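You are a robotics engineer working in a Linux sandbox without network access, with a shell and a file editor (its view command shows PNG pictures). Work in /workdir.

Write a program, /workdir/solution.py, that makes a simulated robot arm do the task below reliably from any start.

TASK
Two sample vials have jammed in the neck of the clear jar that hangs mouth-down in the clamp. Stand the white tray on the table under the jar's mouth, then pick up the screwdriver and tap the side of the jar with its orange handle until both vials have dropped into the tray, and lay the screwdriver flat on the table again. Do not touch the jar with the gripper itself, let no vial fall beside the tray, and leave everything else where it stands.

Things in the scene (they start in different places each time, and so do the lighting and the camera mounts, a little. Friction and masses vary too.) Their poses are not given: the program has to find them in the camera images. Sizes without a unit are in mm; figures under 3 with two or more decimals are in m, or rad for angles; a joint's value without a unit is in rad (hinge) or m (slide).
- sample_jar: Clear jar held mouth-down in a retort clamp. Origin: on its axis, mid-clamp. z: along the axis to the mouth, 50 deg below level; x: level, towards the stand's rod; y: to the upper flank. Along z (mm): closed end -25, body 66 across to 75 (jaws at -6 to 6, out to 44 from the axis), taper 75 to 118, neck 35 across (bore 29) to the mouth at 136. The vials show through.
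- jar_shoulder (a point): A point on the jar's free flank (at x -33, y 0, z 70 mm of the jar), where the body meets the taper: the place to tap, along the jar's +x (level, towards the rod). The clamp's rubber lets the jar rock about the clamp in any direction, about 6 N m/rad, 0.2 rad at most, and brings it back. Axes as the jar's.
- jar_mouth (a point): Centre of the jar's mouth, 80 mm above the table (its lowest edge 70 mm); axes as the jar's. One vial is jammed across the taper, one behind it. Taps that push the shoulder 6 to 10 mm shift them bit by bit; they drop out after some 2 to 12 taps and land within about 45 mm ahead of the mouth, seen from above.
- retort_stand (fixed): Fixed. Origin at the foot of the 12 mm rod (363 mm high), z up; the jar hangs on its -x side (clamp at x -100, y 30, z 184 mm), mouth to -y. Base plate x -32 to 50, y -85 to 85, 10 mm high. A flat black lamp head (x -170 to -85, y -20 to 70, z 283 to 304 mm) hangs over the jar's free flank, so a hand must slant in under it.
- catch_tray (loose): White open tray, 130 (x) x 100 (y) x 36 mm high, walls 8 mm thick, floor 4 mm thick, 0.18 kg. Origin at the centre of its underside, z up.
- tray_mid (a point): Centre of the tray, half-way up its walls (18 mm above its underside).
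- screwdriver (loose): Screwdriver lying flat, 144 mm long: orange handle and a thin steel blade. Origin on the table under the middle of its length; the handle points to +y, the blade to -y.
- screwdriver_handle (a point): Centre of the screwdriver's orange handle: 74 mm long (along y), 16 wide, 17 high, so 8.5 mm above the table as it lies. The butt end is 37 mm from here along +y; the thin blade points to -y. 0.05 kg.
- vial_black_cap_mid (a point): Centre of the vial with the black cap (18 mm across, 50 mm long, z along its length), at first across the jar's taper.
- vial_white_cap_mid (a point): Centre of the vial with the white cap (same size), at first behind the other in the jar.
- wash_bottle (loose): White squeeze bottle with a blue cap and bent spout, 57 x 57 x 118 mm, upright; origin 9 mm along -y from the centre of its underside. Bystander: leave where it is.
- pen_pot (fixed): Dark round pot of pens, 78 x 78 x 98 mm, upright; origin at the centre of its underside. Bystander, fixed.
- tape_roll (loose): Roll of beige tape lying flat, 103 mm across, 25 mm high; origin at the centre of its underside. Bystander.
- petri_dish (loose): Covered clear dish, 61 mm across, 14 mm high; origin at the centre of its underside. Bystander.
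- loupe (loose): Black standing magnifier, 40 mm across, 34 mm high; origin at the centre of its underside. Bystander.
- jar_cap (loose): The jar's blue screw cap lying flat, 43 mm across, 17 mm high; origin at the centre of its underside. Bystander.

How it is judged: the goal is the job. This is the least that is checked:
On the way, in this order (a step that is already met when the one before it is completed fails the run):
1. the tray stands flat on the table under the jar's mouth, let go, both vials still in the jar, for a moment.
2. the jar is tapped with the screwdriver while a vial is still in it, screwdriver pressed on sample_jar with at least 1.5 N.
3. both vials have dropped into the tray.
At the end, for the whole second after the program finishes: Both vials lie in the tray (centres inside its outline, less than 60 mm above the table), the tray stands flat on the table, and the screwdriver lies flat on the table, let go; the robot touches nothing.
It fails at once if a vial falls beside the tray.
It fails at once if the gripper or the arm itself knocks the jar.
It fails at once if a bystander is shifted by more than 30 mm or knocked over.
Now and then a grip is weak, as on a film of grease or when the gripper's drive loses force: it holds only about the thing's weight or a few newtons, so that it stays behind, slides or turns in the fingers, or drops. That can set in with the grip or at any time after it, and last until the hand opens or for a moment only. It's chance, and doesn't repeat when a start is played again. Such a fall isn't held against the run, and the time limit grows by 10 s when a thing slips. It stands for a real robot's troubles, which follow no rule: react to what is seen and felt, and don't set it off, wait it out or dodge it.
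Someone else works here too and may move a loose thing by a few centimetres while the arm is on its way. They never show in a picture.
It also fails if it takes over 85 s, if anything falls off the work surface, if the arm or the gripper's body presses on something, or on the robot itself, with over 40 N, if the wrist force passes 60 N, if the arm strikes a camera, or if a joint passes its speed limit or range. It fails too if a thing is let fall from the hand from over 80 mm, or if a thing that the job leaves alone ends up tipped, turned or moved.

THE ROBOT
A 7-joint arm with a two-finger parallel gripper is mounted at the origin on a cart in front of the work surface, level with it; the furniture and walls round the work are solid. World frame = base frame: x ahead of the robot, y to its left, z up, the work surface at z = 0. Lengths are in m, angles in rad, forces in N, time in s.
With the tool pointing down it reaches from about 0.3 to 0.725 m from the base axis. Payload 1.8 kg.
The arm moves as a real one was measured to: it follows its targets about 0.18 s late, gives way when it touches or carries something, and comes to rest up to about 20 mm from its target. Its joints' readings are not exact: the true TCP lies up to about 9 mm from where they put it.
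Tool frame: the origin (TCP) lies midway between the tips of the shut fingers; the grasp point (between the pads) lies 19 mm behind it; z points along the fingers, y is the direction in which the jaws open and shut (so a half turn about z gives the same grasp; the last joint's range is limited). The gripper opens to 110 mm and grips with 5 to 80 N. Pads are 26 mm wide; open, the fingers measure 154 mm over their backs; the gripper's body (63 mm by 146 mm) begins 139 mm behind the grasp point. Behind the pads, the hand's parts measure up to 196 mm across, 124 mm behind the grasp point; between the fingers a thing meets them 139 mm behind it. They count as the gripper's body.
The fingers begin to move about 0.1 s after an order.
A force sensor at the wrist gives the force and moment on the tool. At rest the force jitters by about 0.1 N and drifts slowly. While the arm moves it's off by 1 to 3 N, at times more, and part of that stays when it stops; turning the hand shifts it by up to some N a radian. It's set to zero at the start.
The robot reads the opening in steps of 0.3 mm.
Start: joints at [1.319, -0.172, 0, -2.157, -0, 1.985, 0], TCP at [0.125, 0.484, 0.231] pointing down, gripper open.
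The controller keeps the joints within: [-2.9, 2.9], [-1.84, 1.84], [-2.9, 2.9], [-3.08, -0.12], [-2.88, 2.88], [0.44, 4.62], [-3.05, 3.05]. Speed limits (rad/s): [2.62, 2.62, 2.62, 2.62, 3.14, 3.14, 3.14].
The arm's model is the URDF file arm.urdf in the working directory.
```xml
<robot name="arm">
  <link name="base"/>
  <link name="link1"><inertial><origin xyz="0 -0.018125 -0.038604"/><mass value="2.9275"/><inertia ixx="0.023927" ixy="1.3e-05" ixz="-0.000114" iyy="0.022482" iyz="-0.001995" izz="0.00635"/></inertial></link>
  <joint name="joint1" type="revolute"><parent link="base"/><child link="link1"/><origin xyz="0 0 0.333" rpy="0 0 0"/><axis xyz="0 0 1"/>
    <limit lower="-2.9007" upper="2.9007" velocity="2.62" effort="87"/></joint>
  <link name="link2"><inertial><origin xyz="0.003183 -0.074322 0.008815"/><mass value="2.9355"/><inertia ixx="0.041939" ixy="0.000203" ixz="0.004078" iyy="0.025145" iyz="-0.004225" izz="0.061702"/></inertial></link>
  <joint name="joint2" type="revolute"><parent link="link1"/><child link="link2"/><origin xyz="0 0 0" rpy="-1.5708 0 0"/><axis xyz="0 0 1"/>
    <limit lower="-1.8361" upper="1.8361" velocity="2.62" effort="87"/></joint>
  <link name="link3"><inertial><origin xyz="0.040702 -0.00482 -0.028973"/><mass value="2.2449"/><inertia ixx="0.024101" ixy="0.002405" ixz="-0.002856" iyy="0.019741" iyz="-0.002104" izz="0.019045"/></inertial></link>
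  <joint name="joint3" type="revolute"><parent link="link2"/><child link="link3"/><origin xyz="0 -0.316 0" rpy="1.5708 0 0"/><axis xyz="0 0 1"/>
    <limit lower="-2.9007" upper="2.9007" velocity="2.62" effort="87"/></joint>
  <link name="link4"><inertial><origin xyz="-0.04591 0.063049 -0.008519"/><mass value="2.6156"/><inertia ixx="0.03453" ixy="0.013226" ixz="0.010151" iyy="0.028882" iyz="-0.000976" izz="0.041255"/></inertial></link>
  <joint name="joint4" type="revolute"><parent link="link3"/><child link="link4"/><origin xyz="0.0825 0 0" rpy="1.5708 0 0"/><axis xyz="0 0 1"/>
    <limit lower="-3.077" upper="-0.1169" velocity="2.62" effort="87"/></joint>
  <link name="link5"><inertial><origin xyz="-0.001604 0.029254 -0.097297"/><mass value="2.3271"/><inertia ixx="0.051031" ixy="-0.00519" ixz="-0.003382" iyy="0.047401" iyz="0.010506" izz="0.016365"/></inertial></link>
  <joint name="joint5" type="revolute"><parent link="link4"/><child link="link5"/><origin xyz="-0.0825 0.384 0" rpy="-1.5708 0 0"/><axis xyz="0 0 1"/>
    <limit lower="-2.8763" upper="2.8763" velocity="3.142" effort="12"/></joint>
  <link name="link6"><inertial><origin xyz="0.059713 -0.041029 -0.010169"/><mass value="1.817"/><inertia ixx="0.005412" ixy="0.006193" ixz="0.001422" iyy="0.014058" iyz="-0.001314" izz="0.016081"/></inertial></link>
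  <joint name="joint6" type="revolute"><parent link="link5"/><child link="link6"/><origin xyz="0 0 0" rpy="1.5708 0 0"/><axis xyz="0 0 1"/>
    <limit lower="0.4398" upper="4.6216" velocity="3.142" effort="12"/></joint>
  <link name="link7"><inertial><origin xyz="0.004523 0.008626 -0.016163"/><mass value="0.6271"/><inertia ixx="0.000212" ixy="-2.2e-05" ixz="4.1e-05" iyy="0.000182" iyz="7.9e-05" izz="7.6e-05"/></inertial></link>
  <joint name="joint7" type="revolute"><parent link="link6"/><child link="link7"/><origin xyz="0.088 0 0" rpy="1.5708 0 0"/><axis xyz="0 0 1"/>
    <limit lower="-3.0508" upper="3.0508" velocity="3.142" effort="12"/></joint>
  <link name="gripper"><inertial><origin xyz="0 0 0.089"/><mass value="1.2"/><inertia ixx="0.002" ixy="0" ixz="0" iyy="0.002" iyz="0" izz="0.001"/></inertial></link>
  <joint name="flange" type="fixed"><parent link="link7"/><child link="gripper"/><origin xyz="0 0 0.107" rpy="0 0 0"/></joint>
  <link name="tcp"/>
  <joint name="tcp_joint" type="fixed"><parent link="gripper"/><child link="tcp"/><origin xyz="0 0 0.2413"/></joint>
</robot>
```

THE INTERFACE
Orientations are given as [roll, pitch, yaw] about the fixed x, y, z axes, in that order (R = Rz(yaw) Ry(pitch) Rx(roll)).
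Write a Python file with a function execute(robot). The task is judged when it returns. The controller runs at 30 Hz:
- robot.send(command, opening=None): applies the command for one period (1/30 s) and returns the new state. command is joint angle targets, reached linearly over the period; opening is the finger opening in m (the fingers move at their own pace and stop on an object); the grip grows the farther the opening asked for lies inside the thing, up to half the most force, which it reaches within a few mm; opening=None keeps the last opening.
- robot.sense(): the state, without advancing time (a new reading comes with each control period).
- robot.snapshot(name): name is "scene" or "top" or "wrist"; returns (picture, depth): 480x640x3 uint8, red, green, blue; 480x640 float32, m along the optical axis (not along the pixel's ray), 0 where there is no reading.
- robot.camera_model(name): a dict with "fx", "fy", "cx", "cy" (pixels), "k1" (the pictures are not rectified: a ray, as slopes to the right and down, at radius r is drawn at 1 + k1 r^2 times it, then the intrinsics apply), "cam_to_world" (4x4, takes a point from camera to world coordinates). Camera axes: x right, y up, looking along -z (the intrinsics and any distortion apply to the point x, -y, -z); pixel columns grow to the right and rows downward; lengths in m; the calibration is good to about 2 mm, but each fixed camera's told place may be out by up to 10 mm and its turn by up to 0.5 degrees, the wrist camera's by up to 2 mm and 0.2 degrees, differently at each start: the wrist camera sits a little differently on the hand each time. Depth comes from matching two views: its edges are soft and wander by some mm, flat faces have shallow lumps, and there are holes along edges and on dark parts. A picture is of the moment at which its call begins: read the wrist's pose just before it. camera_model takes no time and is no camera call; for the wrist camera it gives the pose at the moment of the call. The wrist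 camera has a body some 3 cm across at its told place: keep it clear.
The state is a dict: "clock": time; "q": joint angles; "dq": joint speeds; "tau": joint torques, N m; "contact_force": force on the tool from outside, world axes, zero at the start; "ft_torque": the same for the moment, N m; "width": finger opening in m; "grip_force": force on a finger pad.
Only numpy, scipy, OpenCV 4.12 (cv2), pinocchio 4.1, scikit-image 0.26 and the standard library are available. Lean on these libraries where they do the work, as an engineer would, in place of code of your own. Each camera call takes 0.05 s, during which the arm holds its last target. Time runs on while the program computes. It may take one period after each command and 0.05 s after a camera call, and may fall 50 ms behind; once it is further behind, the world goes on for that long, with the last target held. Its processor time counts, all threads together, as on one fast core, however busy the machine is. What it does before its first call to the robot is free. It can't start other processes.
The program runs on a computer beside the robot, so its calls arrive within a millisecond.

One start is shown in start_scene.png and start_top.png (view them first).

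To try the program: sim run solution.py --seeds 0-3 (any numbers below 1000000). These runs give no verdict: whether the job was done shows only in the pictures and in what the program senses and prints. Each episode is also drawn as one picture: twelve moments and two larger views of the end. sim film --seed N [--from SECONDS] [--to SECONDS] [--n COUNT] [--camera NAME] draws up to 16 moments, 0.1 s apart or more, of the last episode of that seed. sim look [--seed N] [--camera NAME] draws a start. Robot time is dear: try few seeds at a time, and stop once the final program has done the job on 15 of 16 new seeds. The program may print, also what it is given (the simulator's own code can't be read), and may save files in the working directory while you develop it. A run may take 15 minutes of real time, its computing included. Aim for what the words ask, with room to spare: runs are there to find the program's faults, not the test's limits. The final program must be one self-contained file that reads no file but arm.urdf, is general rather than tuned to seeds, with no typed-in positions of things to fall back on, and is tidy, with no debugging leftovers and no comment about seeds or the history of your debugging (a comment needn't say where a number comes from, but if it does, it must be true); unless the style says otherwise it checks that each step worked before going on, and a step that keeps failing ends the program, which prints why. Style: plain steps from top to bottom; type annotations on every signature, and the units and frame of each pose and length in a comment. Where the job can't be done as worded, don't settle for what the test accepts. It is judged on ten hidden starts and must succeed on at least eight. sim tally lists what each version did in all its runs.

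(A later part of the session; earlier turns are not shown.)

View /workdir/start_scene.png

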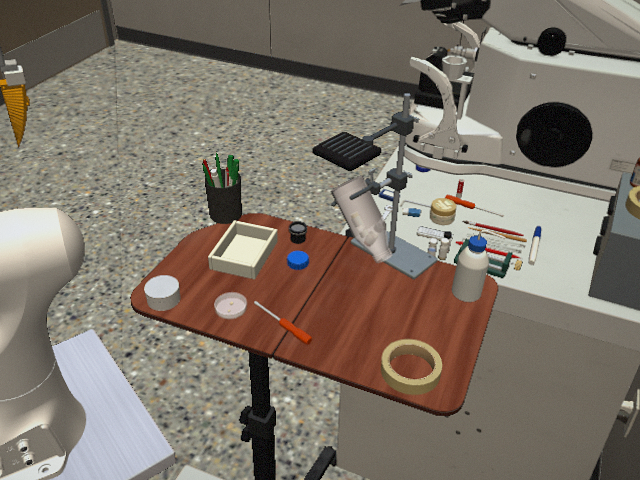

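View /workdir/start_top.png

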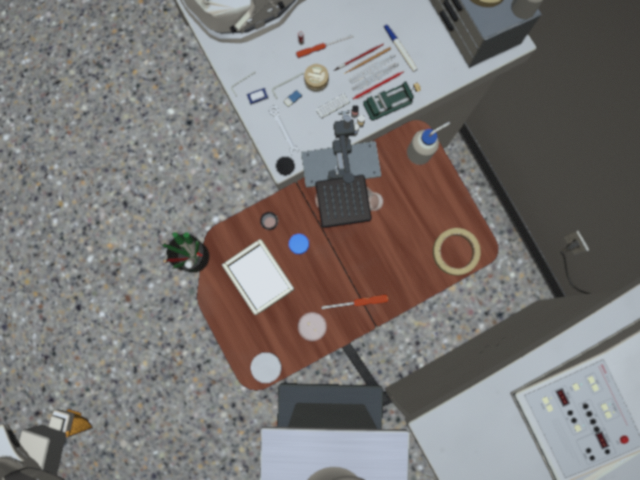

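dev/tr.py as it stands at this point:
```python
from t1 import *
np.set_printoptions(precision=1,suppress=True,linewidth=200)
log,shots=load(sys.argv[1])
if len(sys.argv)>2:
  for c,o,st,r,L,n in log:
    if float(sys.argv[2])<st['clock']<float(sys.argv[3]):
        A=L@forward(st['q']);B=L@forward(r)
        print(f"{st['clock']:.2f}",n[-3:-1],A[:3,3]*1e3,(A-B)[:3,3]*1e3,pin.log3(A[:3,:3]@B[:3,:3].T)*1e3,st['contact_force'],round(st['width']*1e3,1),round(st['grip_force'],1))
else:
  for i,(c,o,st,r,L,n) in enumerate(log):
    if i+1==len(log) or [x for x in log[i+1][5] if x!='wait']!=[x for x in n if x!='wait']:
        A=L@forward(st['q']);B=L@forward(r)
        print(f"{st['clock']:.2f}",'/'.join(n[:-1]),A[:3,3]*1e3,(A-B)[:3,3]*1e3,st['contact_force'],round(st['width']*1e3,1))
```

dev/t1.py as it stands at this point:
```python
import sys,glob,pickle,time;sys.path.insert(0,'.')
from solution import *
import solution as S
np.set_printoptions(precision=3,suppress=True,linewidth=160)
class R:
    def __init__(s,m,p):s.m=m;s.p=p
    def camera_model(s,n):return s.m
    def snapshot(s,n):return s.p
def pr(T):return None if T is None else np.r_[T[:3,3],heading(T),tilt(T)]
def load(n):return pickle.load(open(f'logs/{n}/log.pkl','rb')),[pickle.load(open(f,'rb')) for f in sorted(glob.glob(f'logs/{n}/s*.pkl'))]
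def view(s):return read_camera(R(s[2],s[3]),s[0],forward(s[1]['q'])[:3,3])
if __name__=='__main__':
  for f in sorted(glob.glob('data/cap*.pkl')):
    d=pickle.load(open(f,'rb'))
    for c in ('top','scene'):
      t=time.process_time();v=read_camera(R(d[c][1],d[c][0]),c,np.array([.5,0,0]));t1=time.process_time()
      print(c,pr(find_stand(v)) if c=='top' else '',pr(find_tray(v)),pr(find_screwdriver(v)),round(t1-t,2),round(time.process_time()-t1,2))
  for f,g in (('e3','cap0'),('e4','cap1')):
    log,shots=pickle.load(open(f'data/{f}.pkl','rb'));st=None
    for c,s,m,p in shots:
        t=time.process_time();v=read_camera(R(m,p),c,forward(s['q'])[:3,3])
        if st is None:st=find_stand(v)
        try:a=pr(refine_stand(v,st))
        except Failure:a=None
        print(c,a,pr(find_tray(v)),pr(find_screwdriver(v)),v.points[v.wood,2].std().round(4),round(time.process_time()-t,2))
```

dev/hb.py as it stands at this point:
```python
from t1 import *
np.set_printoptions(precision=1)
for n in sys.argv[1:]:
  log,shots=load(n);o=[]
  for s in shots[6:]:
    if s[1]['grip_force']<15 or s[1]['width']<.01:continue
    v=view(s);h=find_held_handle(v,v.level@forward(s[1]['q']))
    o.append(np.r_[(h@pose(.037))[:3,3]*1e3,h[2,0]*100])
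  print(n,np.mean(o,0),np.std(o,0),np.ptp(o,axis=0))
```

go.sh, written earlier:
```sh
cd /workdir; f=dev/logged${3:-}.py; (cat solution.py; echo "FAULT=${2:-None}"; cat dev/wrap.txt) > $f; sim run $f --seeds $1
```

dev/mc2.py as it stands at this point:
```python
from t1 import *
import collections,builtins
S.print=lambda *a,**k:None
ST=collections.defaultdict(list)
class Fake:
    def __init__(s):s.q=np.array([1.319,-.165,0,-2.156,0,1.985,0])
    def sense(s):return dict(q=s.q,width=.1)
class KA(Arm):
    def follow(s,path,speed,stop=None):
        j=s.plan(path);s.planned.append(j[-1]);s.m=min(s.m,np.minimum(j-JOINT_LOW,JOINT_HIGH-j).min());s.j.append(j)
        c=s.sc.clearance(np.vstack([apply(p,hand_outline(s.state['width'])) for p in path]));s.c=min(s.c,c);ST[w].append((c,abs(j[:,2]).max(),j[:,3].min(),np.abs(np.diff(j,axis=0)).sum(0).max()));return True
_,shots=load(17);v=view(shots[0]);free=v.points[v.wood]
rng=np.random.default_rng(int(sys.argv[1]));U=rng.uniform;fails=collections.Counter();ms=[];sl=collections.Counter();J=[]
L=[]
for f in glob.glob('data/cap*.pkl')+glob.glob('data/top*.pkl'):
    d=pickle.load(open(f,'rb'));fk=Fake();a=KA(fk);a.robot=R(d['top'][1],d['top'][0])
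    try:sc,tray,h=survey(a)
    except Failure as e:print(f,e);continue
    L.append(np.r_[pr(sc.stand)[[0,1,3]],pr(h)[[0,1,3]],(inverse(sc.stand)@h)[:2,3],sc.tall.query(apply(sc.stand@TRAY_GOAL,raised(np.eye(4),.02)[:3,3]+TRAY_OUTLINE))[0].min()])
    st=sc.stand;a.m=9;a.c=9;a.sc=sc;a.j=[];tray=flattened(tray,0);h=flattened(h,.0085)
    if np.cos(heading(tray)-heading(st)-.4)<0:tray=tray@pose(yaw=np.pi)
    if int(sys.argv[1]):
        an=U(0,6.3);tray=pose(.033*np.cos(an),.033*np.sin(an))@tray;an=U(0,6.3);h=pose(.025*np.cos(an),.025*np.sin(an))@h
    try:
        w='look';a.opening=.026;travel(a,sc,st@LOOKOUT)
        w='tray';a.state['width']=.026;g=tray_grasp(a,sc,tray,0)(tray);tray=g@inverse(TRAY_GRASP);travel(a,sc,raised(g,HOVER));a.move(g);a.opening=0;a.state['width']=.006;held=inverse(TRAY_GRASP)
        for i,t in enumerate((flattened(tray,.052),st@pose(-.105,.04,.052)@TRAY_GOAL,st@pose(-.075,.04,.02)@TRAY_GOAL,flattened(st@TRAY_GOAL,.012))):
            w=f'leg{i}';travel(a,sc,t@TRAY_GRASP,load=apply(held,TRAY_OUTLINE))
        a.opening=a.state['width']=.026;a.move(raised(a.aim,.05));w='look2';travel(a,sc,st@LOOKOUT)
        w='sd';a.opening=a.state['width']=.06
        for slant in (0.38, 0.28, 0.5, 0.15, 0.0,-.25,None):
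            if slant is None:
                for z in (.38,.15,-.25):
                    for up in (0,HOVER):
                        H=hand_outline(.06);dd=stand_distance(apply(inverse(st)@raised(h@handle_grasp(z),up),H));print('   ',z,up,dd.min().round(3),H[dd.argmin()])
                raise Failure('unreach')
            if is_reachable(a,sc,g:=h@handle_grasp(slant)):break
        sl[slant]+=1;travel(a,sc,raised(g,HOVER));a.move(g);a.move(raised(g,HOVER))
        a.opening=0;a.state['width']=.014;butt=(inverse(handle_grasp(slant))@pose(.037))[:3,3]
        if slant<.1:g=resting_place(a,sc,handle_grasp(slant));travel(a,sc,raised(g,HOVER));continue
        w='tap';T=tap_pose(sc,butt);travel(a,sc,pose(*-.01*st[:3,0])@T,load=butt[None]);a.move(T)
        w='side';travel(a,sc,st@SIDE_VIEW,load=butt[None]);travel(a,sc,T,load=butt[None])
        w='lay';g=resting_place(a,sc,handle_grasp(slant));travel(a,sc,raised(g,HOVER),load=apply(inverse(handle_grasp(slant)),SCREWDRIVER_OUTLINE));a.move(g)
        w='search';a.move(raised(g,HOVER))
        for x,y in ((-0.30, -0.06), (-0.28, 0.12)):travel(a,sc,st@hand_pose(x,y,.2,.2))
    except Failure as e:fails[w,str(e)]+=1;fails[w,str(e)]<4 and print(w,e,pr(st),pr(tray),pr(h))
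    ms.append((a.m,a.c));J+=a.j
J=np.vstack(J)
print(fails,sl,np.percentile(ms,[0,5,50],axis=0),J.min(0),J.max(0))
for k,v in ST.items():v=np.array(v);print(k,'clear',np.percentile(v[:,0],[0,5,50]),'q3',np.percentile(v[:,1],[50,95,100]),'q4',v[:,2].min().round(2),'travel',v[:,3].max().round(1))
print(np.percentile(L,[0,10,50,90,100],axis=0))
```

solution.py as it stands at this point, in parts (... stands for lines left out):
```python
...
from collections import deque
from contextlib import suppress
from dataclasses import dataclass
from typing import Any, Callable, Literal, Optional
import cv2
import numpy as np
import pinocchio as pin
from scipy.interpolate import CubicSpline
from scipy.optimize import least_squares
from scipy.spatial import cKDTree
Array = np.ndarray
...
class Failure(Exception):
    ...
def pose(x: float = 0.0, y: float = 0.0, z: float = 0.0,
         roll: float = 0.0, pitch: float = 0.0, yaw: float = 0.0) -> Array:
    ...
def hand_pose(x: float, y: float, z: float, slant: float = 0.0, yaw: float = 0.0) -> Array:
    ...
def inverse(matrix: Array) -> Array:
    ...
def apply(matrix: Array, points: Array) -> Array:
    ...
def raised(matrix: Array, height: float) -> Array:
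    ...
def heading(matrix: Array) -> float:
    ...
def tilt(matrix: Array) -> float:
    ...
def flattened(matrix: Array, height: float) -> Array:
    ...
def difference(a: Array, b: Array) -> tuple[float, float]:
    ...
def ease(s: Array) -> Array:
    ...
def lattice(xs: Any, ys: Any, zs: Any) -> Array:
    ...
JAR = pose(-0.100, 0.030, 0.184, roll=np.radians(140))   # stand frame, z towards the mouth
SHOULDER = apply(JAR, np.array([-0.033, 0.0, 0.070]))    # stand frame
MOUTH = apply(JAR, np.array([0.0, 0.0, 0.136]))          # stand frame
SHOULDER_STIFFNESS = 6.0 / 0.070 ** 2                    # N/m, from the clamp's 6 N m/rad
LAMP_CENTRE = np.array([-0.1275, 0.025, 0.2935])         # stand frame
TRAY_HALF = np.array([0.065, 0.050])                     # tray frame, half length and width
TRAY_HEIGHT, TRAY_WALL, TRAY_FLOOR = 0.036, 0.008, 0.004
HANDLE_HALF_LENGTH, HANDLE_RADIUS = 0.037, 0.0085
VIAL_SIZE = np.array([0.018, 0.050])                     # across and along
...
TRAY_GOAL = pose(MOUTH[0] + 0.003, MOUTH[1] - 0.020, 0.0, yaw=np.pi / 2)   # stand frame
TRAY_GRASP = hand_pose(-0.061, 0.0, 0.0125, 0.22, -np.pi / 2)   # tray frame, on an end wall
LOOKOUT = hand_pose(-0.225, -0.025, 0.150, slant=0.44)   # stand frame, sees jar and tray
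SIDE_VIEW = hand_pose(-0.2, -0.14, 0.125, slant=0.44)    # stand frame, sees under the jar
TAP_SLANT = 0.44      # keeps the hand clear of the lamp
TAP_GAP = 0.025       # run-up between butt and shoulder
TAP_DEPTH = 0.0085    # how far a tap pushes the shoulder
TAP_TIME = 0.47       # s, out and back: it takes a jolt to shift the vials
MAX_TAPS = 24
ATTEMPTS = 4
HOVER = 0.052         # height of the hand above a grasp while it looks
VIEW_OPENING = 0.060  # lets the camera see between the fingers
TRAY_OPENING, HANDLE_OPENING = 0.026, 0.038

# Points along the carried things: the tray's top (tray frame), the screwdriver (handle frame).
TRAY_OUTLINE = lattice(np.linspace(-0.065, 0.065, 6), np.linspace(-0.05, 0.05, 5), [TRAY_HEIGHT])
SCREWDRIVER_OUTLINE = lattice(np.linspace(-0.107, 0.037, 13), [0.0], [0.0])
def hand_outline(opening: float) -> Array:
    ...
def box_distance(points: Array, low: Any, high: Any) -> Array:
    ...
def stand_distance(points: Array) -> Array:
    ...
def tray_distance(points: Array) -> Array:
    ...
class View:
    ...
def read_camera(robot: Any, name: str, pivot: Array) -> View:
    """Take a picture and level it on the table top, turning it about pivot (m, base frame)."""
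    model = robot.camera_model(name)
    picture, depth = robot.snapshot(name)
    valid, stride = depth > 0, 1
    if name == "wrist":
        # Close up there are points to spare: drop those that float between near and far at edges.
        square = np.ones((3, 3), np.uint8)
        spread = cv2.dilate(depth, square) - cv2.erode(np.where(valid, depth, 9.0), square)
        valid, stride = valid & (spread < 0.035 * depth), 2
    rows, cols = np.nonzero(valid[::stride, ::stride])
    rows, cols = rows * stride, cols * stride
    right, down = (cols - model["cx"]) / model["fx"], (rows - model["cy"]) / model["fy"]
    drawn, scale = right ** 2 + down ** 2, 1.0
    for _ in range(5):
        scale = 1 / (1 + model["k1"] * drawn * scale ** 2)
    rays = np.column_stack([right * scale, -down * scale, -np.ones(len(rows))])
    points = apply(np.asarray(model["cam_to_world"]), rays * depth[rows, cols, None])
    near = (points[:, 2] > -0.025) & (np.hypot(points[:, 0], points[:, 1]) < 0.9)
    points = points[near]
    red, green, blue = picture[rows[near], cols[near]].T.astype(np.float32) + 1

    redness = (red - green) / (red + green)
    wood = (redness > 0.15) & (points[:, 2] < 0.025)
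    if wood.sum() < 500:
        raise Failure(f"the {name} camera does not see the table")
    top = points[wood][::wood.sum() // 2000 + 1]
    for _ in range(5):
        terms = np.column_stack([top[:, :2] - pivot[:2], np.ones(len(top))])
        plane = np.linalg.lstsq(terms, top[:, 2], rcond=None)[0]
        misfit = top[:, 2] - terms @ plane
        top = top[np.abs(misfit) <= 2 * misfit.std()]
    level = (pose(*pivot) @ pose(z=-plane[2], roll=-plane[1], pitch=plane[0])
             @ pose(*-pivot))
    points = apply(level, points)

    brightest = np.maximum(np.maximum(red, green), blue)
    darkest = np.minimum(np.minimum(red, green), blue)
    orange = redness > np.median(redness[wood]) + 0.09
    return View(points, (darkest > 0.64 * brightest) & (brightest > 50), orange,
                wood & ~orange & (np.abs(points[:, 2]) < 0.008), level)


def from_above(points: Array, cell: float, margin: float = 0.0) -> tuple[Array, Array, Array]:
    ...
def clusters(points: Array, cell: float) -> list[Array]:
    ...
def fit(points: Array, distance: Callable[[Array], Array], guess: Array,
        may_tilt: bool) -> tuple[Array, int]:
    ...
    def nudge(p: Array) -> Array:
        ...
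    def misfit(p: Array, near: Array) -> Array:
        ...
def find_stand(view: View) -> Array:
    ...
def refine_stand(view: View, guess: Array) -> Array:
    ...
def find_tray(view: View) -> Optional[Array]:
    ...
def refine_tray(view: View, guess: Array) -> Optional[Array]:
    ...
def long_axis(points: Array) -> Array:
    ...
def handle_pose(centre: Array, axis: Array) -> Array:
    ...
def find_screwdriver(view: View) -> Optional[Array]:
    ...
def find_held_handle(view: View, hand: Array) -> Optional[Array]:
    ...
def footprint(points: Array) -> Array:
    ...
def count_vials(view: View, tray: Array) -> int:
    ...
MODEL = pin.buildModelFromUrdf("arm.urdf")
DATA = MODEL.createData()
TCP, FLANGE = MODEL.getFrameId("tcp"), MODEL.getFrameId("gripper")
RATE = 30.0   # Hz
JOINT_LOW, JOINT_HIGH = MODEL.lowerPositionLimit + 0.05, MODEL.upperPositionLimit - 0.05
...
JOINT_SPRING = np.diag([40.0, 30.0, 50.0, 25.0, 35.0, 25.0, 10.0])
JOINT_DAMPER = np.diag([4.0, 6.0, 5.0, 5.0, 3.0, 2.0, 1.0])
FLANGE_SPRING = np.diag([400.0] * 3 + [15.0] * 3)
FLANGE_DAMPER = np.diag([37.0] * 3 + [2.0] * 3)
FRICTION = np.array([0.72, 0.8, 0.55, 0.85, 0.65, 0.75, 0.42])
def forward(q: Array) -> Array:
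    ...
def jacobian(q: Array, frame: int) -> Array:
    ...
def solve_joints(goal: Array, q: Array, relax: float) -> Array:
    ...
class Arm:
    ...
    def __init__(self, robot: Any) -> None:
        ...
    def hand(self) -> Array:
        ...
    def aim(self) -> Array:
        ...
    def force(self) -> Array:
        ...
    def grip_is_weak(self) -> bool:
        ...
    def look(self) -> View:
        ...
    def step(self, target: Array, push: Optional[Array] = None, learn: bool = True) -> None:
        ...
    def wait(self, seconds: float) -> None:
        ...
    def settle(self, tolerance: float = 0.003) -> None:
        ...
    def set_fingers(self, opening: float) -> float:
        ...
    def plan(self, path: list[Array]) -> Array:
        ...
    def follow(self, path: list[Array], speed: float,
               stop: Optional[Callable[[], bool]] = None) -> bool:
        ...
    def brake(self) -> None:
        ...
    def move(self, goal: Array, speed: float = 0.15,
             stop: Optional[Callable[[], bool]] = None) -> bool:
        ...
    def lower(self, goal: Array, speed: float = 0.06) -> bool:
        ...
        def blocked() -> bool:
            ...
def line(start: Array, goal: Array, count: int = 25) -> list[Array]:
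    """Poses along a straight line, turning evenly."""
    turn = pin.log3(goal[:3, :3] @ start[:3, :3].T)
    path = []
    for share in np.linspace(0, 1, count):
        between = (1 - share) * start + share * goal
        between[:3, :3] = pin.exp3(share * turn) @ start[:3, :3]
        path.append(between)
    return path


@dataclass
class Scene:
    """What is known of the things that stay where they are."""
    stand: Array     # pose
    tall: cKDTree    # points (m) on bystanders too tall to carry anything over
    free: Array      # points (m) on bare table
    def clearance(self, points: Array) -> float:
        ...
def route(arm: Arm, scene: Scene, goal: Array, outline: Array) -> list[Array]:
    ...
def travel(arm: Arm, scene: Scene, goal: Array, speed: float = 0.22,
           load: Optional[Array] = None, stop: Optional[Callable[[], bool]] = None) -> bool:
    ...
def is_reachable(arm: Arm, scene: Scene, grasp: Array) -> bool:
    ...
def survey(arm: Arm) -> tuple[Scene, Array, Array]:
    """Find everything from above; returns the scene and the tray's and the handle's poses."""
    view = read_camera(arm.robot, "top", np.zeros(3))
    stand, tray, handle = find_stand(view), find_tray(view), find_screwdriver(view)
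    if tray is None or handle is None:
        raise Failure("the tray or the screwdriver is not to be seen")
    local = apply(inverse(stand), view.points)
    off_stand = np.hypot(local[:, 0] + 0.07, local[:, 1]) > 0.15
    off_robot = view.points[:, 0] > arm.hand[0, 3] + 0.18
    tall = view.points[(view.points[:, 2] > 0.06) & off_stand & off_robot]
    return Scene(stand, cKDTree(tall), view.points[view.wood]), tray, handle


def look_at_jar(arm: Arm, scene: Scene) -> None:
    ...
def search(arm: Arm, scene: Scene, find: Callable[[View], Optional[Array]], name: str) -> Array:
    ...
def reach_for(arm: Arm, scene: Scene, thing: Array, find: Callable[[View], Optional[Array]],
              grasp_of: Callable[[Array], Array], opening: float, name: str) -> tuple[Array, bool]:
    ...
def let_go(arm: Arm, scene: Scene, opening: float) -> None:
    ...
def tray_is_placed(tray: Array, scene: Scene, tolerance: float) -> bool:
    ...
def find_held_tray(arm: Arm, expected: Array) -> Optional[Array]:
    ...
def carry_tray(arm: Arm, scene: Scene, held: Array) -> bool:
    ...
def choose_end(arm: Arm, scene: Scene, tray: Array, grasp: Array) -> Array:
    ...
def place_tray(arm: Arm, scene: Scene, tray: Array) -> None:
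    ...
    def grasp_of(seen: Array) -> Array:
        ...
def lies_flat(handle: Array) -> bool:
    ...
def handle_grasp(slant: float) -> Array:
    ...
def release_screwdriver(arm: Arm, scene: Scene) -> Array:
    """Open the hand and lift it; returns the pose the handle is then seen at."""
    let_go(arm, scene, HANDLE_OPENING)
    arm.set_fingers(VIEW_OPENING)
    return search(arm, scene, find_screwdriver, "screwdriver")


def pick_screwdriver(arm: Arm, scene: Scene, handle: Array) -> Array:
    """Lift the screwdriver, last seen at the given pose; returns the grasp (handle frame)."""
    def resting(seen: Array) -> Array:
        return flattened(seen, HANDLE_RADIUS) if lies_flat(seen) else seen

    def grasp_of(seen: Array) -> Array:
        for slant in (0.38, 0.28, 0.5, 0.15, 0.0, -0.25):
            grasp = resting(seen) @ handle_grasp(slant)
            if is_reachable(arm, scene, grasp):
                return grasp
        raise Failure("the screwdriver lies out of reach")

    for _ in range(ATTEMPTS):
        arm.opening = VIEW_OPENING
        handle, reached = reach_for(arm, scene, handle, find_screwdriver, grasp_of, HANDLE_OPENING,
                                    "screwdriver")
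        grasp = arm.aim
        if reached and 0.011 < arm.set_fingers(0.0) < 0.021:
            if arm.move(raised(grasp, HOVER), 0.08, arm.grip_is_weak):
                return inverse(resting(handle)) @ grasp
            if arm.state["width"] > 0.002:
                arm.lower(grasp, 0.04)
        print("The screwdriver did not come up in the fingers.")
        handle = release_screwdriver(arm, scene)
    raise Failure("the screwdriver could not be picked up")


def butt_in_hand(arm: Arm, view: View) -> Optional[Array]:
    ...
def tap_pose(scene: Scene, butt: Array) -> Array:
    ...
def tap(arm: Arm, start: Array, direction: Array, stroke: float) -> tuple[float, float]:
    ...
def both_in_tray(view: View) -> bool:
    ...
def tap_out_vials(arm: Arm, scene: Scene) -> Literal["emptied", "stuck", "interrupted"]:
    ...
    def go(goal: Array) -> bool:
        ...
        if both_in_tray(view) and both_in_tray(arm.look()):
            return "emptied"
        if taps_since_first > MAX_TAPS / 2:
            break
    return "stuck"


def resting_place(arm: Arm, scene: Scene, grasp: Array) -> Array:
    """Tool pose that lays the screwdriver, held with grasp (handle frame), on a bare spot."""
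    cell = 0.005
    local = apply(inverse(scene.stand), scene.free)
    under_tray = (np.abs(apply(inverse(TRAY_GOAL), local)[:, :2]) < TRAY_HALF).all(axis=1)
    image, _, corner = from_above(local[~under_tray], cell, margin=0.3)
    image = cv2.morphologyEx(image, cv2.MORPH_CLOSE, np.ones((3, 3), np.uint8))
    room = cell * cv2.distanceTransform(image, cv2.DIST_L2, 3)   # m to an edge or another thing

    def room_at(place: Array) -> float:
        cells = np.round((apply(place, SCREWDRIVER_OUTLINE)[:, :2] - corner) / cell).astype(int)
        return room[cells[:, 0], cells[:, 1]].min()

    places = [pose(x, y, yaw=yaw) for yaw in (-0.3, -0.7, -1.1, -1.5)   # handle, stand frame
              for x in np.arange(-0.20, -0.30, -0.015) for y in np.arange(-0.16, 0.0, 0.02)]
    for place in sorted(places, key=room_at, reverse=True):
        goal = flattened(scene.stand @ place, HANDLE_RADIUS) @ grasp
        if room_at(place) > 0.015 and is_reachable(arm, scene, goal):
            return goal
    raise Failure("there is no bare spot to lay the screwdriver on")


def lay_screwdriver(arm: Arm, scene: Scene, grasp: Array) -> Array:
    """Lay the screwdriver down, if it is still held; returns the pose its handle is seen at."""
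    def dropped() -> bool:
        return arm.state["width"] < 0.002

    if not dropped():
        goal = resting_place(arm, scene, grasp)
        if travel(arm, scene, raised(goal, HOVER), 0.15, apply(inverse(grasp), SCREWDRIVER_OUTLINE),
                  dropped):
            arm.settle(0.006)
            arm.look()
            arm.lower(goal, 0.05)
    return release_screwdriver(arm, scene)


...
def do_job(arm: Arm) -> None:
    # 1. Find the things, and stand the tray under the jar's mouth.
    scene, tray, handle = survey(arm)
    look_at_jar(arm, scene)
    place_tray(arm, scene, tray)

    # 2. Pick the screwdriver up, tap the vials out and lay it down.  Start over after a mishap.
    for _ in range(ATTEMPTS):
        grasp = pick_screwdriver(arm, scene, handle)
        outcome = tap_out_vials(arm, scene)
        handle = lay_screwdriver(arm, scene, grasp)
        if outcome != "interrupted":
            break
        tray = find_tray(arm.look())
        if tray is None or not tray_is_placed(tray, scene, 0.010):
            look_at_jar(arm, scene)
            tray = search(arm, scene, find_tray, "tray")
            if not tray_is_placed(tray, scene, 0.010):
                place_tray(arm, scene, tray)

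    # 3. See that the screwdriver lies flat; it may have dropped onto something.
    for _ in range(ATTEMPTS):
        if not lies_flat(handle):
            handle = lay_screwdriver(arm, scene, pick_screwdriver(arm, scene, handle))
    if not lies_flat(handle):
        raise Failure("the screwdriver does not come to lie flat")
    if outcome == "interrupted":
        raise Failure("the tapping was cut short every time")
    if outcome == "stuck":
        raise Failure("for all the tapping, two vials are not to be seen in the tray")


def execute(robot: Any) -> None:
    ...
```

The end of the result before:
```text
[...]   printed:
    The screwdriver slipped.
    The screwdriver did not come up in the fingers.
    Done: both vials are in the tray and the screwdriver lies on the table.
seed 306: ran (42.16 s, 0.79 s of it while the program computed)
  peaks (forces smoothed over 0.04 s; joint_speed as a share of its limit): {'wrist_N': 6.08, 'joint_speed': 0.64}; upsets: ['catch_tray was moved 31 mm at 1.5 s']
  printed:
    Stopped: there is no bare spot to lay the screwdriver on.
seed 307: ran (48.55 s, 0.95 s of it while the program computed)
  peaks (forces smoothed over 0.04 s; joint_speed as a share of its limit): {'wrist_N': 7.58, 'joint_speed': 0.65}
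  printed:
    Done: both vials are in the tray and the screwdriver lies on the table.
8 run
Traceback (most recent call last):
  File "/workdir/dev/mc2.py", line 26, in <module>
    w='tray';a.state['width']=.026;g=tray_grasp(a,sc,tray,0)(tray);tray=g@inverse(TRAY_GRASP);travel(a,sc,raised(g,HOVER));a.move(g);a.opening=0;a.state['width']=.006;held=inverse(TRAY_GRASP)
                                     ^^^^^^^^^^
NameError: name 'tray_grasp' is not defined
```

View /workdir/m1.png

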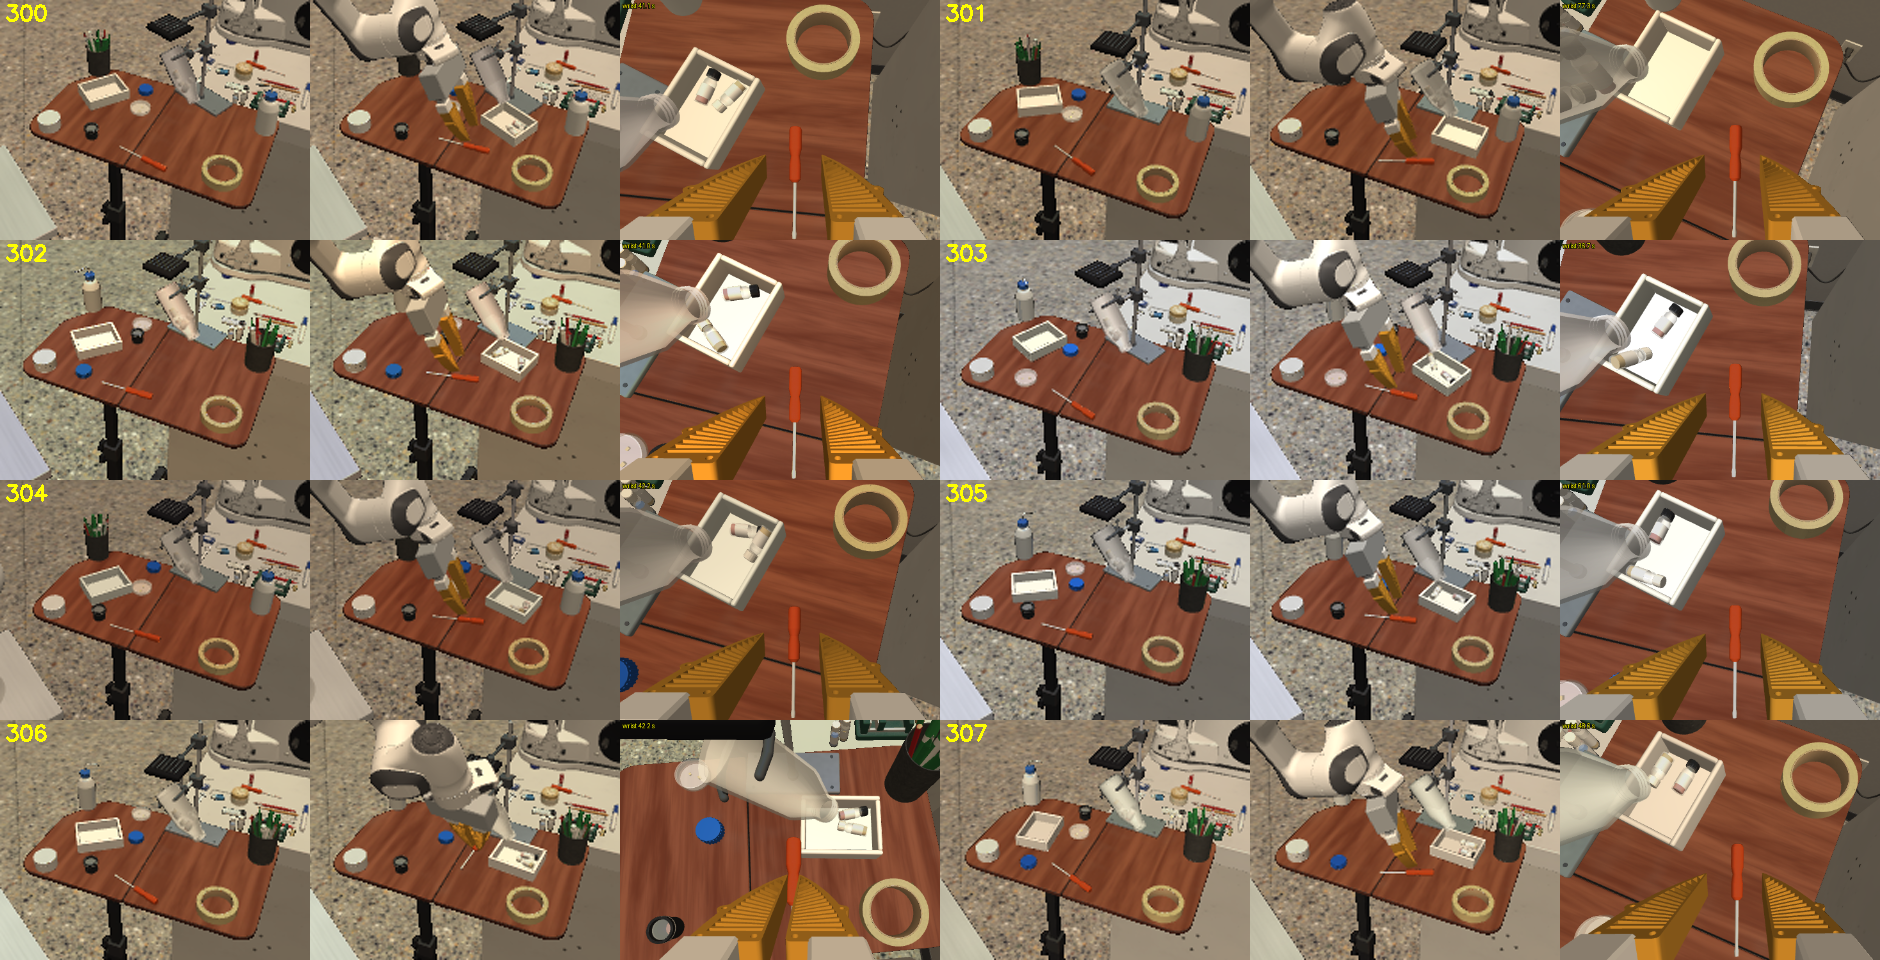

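```bash
cd /workdir; cp solution.py dev/v_a.py; sed 's/^ATTEMPTS = 4/ATTEMPTS = 2/' solution.py > dev/x.py; (cat dev/x.py; echo FAULT=None; cat dev/wrap.txt) > dev/logged.py; sim run dev/logged.py --seeds 301 | grep -v drawn; sh dev/go.sh 306 | grep -v drawn; python dev/tr.py 26 | sed -n 24,50p; python - <<'E'
import sys;sys.path.insert(0,'dev')
from t1 import *
l,sh=load(26);ims=[]
for i,s in enumerate(sh):
    if s[1]['grip_force']>15 and s[1]['width']>.008:
        v=view(s);h=find_held_handle(v,v.level@forward(s[1]['q']))
        print(i,s[1]['clock'],s[1]['width'],None if h is None else pr(hand_pose(0,0,0,TAP_SLANT)@h@pose(.037)));ims.append(s[3][0][100:400,170:420,::-1])
cv2.imwrite('m1.png',cv2.resize(np.hstack(ims[:5]),None,fx=1.5,fy=1.5))
E
```

View /workdir/m1.png

```text
seed 301: ran (56.14 s, 0.47 s of it while the program computed)
  peaks (forces smoothed over 0.04 s; joint_speed as a share of its limit): {'wrist_N': 3.79, 'joint_speed': 0.65}; upsets: ['screwdriver was moved 23 mm at 2.1 s']
  printed:
    The tray slipped.
    The screwdriver slipped.
    The screwdriver slipped.
    Stopped: the tapping was cut short every time.
    log 26 clock 54.775
1 run
seed 306: ran (46.28 s, 1.04 s of it while the program computed)
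  peaks (forces smoothed over 0.04 s; joint_speed as a share of its limit): {'wrist_N': 7.48, 'joint_speed': 0.64}; upsets: ['catch_tray was moved 31 mm at 1.4 s']
  printed:
    Stopped: there is no bare spot to lay the screwdriver on.
    log 27 clock 44.9083
1 run
14.82 place_tray/carry_tray/find_held_tray/settle/wait [435.5 202.4  65.6] [ 0.2 -0.1  0.7] [ 1.3 -0.2 -2.2] 5.7
19.61 place_tray/carry_tray/travel/follow [ 566.2 -194.7   64.7] [-0.5 -0.1 -0.3] [ 0.4  1.2 -2.1] 5.7
19.74 place_tray/carry_tray/find_held_tray/settle/wait [ 566.2 -194.6   64.7] [-0.5 -0.1 -0.3] [ 0.3  1.3 -2.4] 5.7
20.49 place_tray/carry_tray/travel/follow [ 595.2 -181.7   31.2] [ 0.7 -0.  -2. ] [ 1.   1.4 -3. ] 5.7
20.62 place_tray/carry_tray/find_held_tray/settle/wait [ 595.3 -182.1   31.3] [ 0.8 -0.4 -1.9] [ 0.3  0.8 -1.7] 5.7
21.64 place_tray/carry_tray/travel/follow [ 680.6 -186.8   22.5] [ 0.6 -0.9 -2.6] [ 1.1  1.  -2.6] 5.7
21.77 place_tray/carry_tray/find_held_tray/settle/wait [ 680.8 -186.8   22.9] [ 0.8 -0.9 -2.2] [ 0.2  0.9 -1.9] 5.7
22.52 place_tray/carry_tray/lower/move/follow [ 679.3 -186.2   12.7] [-0.3 -0.2  0.7] [-2.7  2.   6.7] 5.7
22.56 place_tray/carry_tray/lower/move/follow/brake [ 679.4 -186.2   12.7] [-0.2 -0.3  0.7] [ 0.6  1.4 -1.3] 5.7
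22.89 place_tray/carry_tray/lower/move/follow [ 679.5 -186.3   12.8] [ 0.1 -0.1 -1.9] [ 0.1  1.2 -1.2] 5.7
23.36 place_tray/let_go/set_fingers/wait [ 680.9 -186.5   15.9] [ 1.5 -0.3  1.2] [ 0.3  1.1 -0.2] 26.0
23.76 place_tray/let_go/move/follow [ 680.9 -186.9   67.3] [ 1.6 -0.7  0.5] [0.7 0.6 3.1] 26.0
24.12 place_tray/let_go/settle [ 677.4 -186.4   66.6] [-2.  -0.2 -0.1] [ 0.4  1.  -0.1] 26.0
25.29 place_tray/look_at_jar/travel/follow [ 512.7 -134.6  154.5] [-2.1  2.3  3.8] [-0.8  1.4  0.7] 26.0
25.52 place_tray/look_at_jar/settle [ 514.5 -136.1  152.2] [-0.3  0.8  1.5] [1.2 1.3 0. ] 26.0
28.79 pick_screwdriver/reach_for/travel/follow [ 434.4 -105.4   59. ] [ 0.5 -0.5  0.7] [1.3 0.4 0.1] 60.0
28.93 pick_screwdriver/reach_for/settle/wait [ 434.4 -105.3   59. ] [ 0.5 -0.4  0.7] [0.9 0.1 0.4] 60.0
29.88 pick_screwdriver/reach_for/travel/follow [462.1 -78.6  58.7] [0.7 0.7 0.4] [ 2.8  0.9 -0.1] 60.0
30.04 pick_screwdriver/reach_for/settle [460.7 -79.3  56.8] [-0.7 -0.1 -1.5] [ 1.5 -0.5  0.1] 60.0
30.93 pick_screwdriver/reach_for/lower/move/follow [462.7 -77.1   4. ] [ 0.4  1.4 -2.3] [ 1.3 -0.5  0.6] 37.9
31.26 pick_screwdriver/reach_for/lower/settle [463.9 -77.9   6.4] [1.7 0.7 0.1] [ 1.4  0.2 -0.1] 37.9
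31.62 pick_screwdriver/set_fingers/wait [463.  -77.8   6. ] [ 0.8  0.7 -0.4] [ 1.6 -0.   0.1] 13.3
32.36 pick_screwdriver/move/follow [462.1 -79.1  59.9] [-0.1 -0.6  1.6] [ 1.  -0.2  0.9] 13.3
32.62 tap_out_vials/settle [460.2 -78.2  57.2] [-2.   0.4 -1.1] [ 1.4  0.5 -0.7] 13.3
36.38 tap_out_vials/go/travel/follow [ 512.4 -124.5  124.2] [-0.4  0.8  0.4] [ 0.6  1.1 -0.4] 13.3
36.51 tap_out_vials/go/settle/wait [ 512.4 -124.6  124. ] [-0.5  0.8  0.2] [ 0.7  1.2 -0.5] 13.3
39.24 lay_screwdriver/travel/follow [ 493.9 -122.3   58.4] [0.  0.1 0. ] [ 1.3  1.1 -0.6] 13.3
15 32.625 0.013301 [ 0.054 -0.001  0.007 -0.     0.095]
16 36.5083 0.013301 [ 0.03   0.003  0.005 -0.     0.172]
17 39.375 0.013301 [ 0.053 -0.001  0.007 -0.     0.105]
21 45.5417 0.013301 [ 0.052 -0.     0.006 -0.     0.072]
22 48.4583 0.013301 [ 0.03   0.003  0.005 -0.     0.098]
23 51.425 0.013301 [ 0.05  -0.     0.007 -0.     0.096]
```

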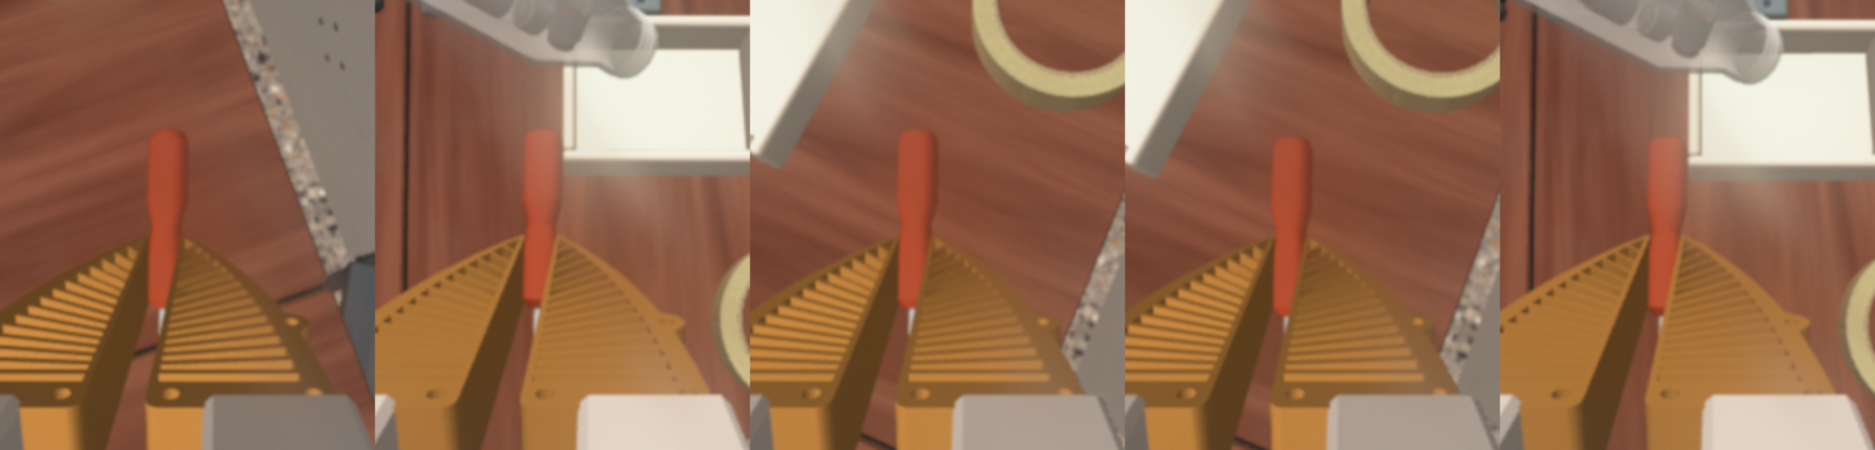

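```bash
cd /workdir; cat > dev/k2.py <<'E'
from t1 import *
l,sh=load(27)
class Fake:
    def sense(s):return dict(q=sh[0][1]['q'],width=.1)
a=Arm(Fake());a.robot=R(sh[0][2],sh[0][3]);sc,t,h=survey(a);print(pr(sc.stand),pr(h))
for s in sh[1:]:
    if s[1]['width']>.011 and s[1]['grip_force']>15 and forward(s[1]['q'])[2,3]>.1:v=view(s);sc.stand=refine_stand(v,sc.stand);break
print(pr(sc.stand));a.level=v.level;a.planned.append(l[-1][3]);a.opening=0;print(l[-1][3])
for c,o,st,r,L,n in l:
    if 'pick_screwdriver' in n and 'set_fingers' in n:g=L@forward(r)
print('slant',np.arccos(-g[2,2]))
g=handle_grasp(np.arccos(-g[2,2]))
orig=S.is_reachable
def ir(arm,scene,grasp):
    hv=raised(grasp,HOVER);o=hand_outline(0);c=scene.clearance(np.vstack([apply(grasp,o),apply(hv,o)]))
    try:j=arm.plan(route(arm,scene,hv,o)+line(hv,grasp,5));e=j[-1]
    except Failure as x:e=x
    print(pr(inverse(scene.stand)@grasp)[[0,1,3]],round(c,3),e);return orig(arm,scene,grasp)
S.is_reachable=ir
resting_place(a,sc,g)
E
python dev/k2.py 2>&1 | cut -c1-130 | (head -40; echo ...; wc -l)
```

```text
[ 0.695 -0.    -0.002  0.4    0.   ] [ 0.43  -0.112  0.009 -1.368  0.037]
[ 0.695 -0.014  0.     0.402  0.   ]
[-0.162  0.056 -0.334 -2.286  0.652  2.529 -1.4  ]
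slant 0.3799995711255637
[-0.216 -0.002 -1.5  ] -0.008 there is no room for the hand where it has to go
[-0.201 -0.002 -1.5  ] -0.008 there is no room for the hand where it has to go
[-0.201 -0.022 -1.5  ] -0.01 there is no room for the hand where it has to go
[-0.231 -0.002 -1.5  ] -0.008 there is no room for the hand where it has to go
[-0.208 -0.004 -1.1  ] -0.001 there is no room for the hand where it has to go
[-0.216 -0.022 -1.5  ] -0.01 there is no room for the hand where it has to go
[-0.208 -0.024 -1.1  ] -0.002 there is no room for the hand where it has to go
[-0.231 -0.022 -1.5  ] -0.009 there is no room for the hand where it has to go
[-0.208 -0.044 -1.1  ] -0.002 there is no room for the hand where it has to go
[-0.223 -0.004 -1.1  ] 0.012 [-0.558  0.074  0.302 -2.631 -1.13   2.943  1.528]
[-0.246 -0.002 -1.5  ] 0.006 there is no room for the hand where it has to go
[-0.246 -0.022 -1.5  ] 0.006 there is no room for the hand where it has to go
[-0.201 -0.042 -1.5  ] -0.01 there is no room for the hand where it has to go
[-0.223 -0.024 -1.1  ] 0.012 [-0.481  0.096  0.188 -2.604 -1.101  2.96   1.466]
Traceback (most recent call last):
  File "/workdir/dev/k2.py", line 20, in <module>
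    resting_place(a,sc,g)
    ~~~~~~~~~~~~~^^^^^^^^
  File "/workdir/solution.py", line 948, in resting_place
    raise Failure("there is no bare spot to lay the screwdriver on")
solution.Failure: there is no bare spot to lay the screwdriver on
...
0
```

```bash
cd /workdir; python - <<'E'
s=open('solution.py').read()
def rep(a,b):
    global s
    assert a in s,a
    s=s.replace(a,b)
rep('''    orange = redness > np.median(redness[wood]) + 0.09
''','''    orange = redness > np.median(redness[wood]) + 0.09
    if name == "wrist":
        # Glare can fade the handle to the colour of the wood; then its height tells them apart.
        orange |= (redness > 0.12) & (red - green > 2 * (green - blue)) & (points[:, 2] > 0.011)
''')
rep('''    return Scene(stand, cKDTree(tall), view.points[view.wood]), tray, handle''','''    vacated = box_distance(apply(inverse(handle), view.points), (-0.112, -0.014, -0.02),
                           (0.042, 0.014, 0.02)) < 0
    return Scene(stand, cKDTree(tall), view.points[view.wood | vacated]), tray, handle''')
rep("# points (m) on bare table","# points (m) on the table where only the screwdriver lay, or nothing")
rep('''def pick_screwdriver(arm: Arm, scene: Scene, handle: Array) -> Array:
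    """Lift the screwdriver, last seen at the given pose; returns the grasp (handle frame)."""''','''def pick_screwdriver(arm: Arm, scene: Scene, handle: Array) -> tuple[Array, Array]:
    """Lift the screwdriver, last seen at the given pose.

    Returns the pose its handle lay at, and the tool pose that grips it (handle frame).
    """''')
rep("return inverse(resting(handle)) @ grasp","return handle, inverse(resting(handle)) @ grasp")
rep('''def resting_place(arm: Arm, scene: Scene, grasp: Array) -> Array:
    """Tool pose that lays the screwdriver, held with grasp (handle frame), on a bare spot."""''','''def resting_place(arm: Arm, scene: Scene, origin: Array, grasp: Array) -> Array:
    """Tool pose that lays the screwdriver, held with grasp (handle frame), on the roomiest spot.

    Failing that it goes back to origin, the pose its handle was picked up from.
    """''')
rep('''for yaw in (-0.3, -0.7, -1.1, -1.5)   # handle, stand frame
              for x in np.arange(-0.20, -0.30, -0.015) for y in np.arange(-0.16, 0.0, 0.02)]''','''for yaw in np.arange(-1.8, 0.0, 0.3)   # handle, stand frame
              for x in np.arange(-0.31, -0.19, 0.01) for y in np.arange(-0.16, 0.02, 0.02)]''')
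rep('''    raise Failure("there is no bare spot to lay the screwdriver on")''','''    return flattened(origin, HANDLE_RADIUS) @ grasp''')
rep("def lay_screwdriver(arm: Arm, scene: Scene, grasp: Array)","def lay_screwdriver(arm: Arm, scene: Scene, origin: Array, grasp: Array)")
rep("resting_place(arm, scene, grasp)","resting_place(arm, scene, origin, grasp)")
rep("        grasp = pick_screwdriver(arm, scene, handle)","        origin, grasp = pick_screwdriver(arm, scene, handle)")
rep("lay_screwdriver(arm, scene, grasp)","lay_screwdriver(arm, scene, origin, grasp)")
rep("lay_screwdriver(arm, scene, pick_screwdriver(","lay_screwdriver(arm, scene, *pick_screwdriver(")
open('solution.py','w').write(s)
t=open('dev/mc2.py').read()
t=t.replace("g=tray_grasp(a,sc,tray,0)(tray);","g=choose_end(a,sc,tray,TRAY_GRASP)@TRAY_GRASP;").replace("g=resting_place(a,sc,handle_grasp(slant))","t0=time.process_time();g=resting_place(a,sc,h,handle_grasp(slant));TT.append(time.process_time()-t0);sl['origin']+=np.allclose(g,h@handle_grasp(slant))").replace("L=[]","L=[];TT=[]").replace("    st=sc.stand;","    if int(sys.argv[1]):sc.stand=pose(U(-.01,.01),U(-.012,.012))@sc.stand@pose(-.1)@pose(yaw=U(-.04,.04))@pose(.1)\n    st=sc.stand;")
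t=t.replace("print(fails,sl,","print(fails,sl,np.round(np.percentile(TT,[50,100]),2),")
open('dev/mc2.py','w').write(t)
E
export OMP_NUM_THREADS=1; (for i in 0 1 2 3; do python dev/mc2.py $i | head -n -18 | grep -v '^  ' >o$i & done; wait); cat o?; rm o?
python dev/hb.py 8 9 12 14 15 22 25 26 27; cat > dev/sd.py <<'E'
from t1 import *
import importlib.util
sp=importlib.util.spec_from_file_location('va','dev/v_a.py');A=importlib.util.module_from_spec(sp);sys.modules['va']=A;sp.loader.exec_module(A)
for n in range(8,28):
    l,sh=load(n);o=[]
    for s in sh[1:]:
        if s[0]!='wrist' or s[1]['width']<.045:continue
        a=A.find_screwdriver(A.read_camera(R(s[2],s[3]),s[0],forward(s[1]['q'])[:3,3]));b=find_screwdriver(view(s))
        o.append(('-' if a is None else 'a')+('-' if b is None else 'b') if a is None or b is None else f'{difference(a,b)[0]*1e3:.1f}/{tilt(b):.2f}')
    print(n,*o)
E
python dev/sd.py
```

```text
Counter() Counter({0.38: 53, 0.28: 2, 'origin': 0}) [0.03 0.04] [[0.052 0.005]
 [0.093 0.016]
sd unreach [ 0.69  -0.013 -0.002  0.336  0.   ] [0.469 0.193 0.    0.632 0.   ] [ 0.45  -0.108  0.009 -1.294  0.   ]
sd unreach [ 0.692  0.021 -0.001  0.332  0.   ] [0.483 0.158 0.    0.365 0.   ] [ 0.484 -0.085  0.009 -0.827  0.   ]
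Counter({('sd', 'unreach'): 2}) Counter({0.38: 50, 0.28: 2, -0.25: 1, 'origin': 0}) [0.02 0.04] [[0.046 0.002]
 [0.059 0.016]
leg0 there is no room for the hand where it has to go [ 0.711  0.026 -0.001  0.021  0.   ] [0.487 0.214 0.    0.572 0.   ] [ 0.424 -0.125  0.009 -0.802  0.   ]
sd unreach [ 0.693  0.014 -0.001  0.303  0.   ] [0.47  0.193 0.    0.365 0.   ] [ 0.484 -0.071  0.009 -0.827  0.   ]
Counter({('leg0', 'there is no room for the hand where it has to go'): 1, ('sd', 'unreach'): 1}) Counter({0.38: 47, -0.25: 4, 0.0: 1, 0.15: 1, 'origin': 0}) [0.03 0.04] [[0.065 0.005]
 [0.069 0.016]
Counter() Counter({0.38: 52, 0.0: 3, 'origin': 0}) [0.03 0.03] [[0.033 0.008]
 [0.06  0.016]
8 [48.3  1.5 17.8 35.3] [0.5 0.1 0.4 1.1] [1.4 0.4 1.1 3.7]
9 [47.5  0.7 16.9 34.8] [0.2 0.  0.5 1.2] [0.5 0.1 1.2 3.4]
12 [46.1  0.1 17.6 36.2] [0.2 0.2 0.3 0.6] [0.7 0.6 0.7 1.5]
14 [45.9  1.6 17.1 36.4] [0.9 0.2 0.3 0.8] [3.3 0.5 0.9 2.4]
15 [45.2 -0.6 17.8 37.1] [0.5 0.1 0.5 1. ] [1.5 0.5 1.7 4.3]
22 [47.3  0.4 17.5 36.4] [1.  0.3 1.  1.9] [3.4 1.  2.5 6. ]
25 [46.6 -0.2 18.2 36.8] [0.8 0.2 1.1 2.3] [2.  0.4 2.9 5.4]
26 [49.8  0.4 16.1 34.3] [1.5 0.2 0.5 0.9] [3.7 0.5 1.2 2.9]
27 [46.5  1.7 17.9 37.6] [0.7 0.1 0.9 1.7] [1.9 0.4 3.  4.8]
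8 -- -- -- -- 0.0/0.02 0.0/0.02
9 0.1/0.02 -- -- 0.0/0.03 0.0/0.04 0.1/0.01 0.0/0.02 0.0/0.01
10 -- -- -- -- -- 0.0/0.01 0.0/0.02 0.0/0.02
11 -- -- -- -- 0.1/0.01 0.0/0.03 0.0/0.02 0.5/0.01 0.1/0.02
12 -- -- -- -- 0.0/0.03 0.0/0.03
13 0.0/0.02 -- -- 0.8/0.02 0.3/0.01 0.1/0.02 0.0/0.01
14 -- -- -- -- -- 0.0/0.02 0.0/0.03
15 -- -- -- -- 0.0/0.02 0.0/0.02
16
17 -- -- -- -- -- 0.0/0.02 -- 0.4/0.01 0.0/0.02 0.0/0.02 0.1/0.03
18 -- -- -- -- -- 0.0/0.01 0.0/0.02 0.0/0.02
19 0.1/0.02 0.0/0.01 0.0/0.01
20 0.7/0.02 0.2/0.01
21 0.1/0.01 0.8/0.02
22 0.0/0.03 0.1/0.03 0.0/0.02 0.3/0.02 0.1/0.02 0.0/0.02
23 0.0/0.02 0.0/0.02 -- 0.0/0.03 0.1/0.02 0.0/0.03 0.0/0.02
24 0.2/0.02 -- 0.4/0.01
25 0.0/0.03 0.0/0.02
26 0.1/0.02 0.4/0.02 0.1/0.02 0.0/0.03 0.2/0.04 0.1/0.02 0.1/0.02
27 0.0/0.02
```

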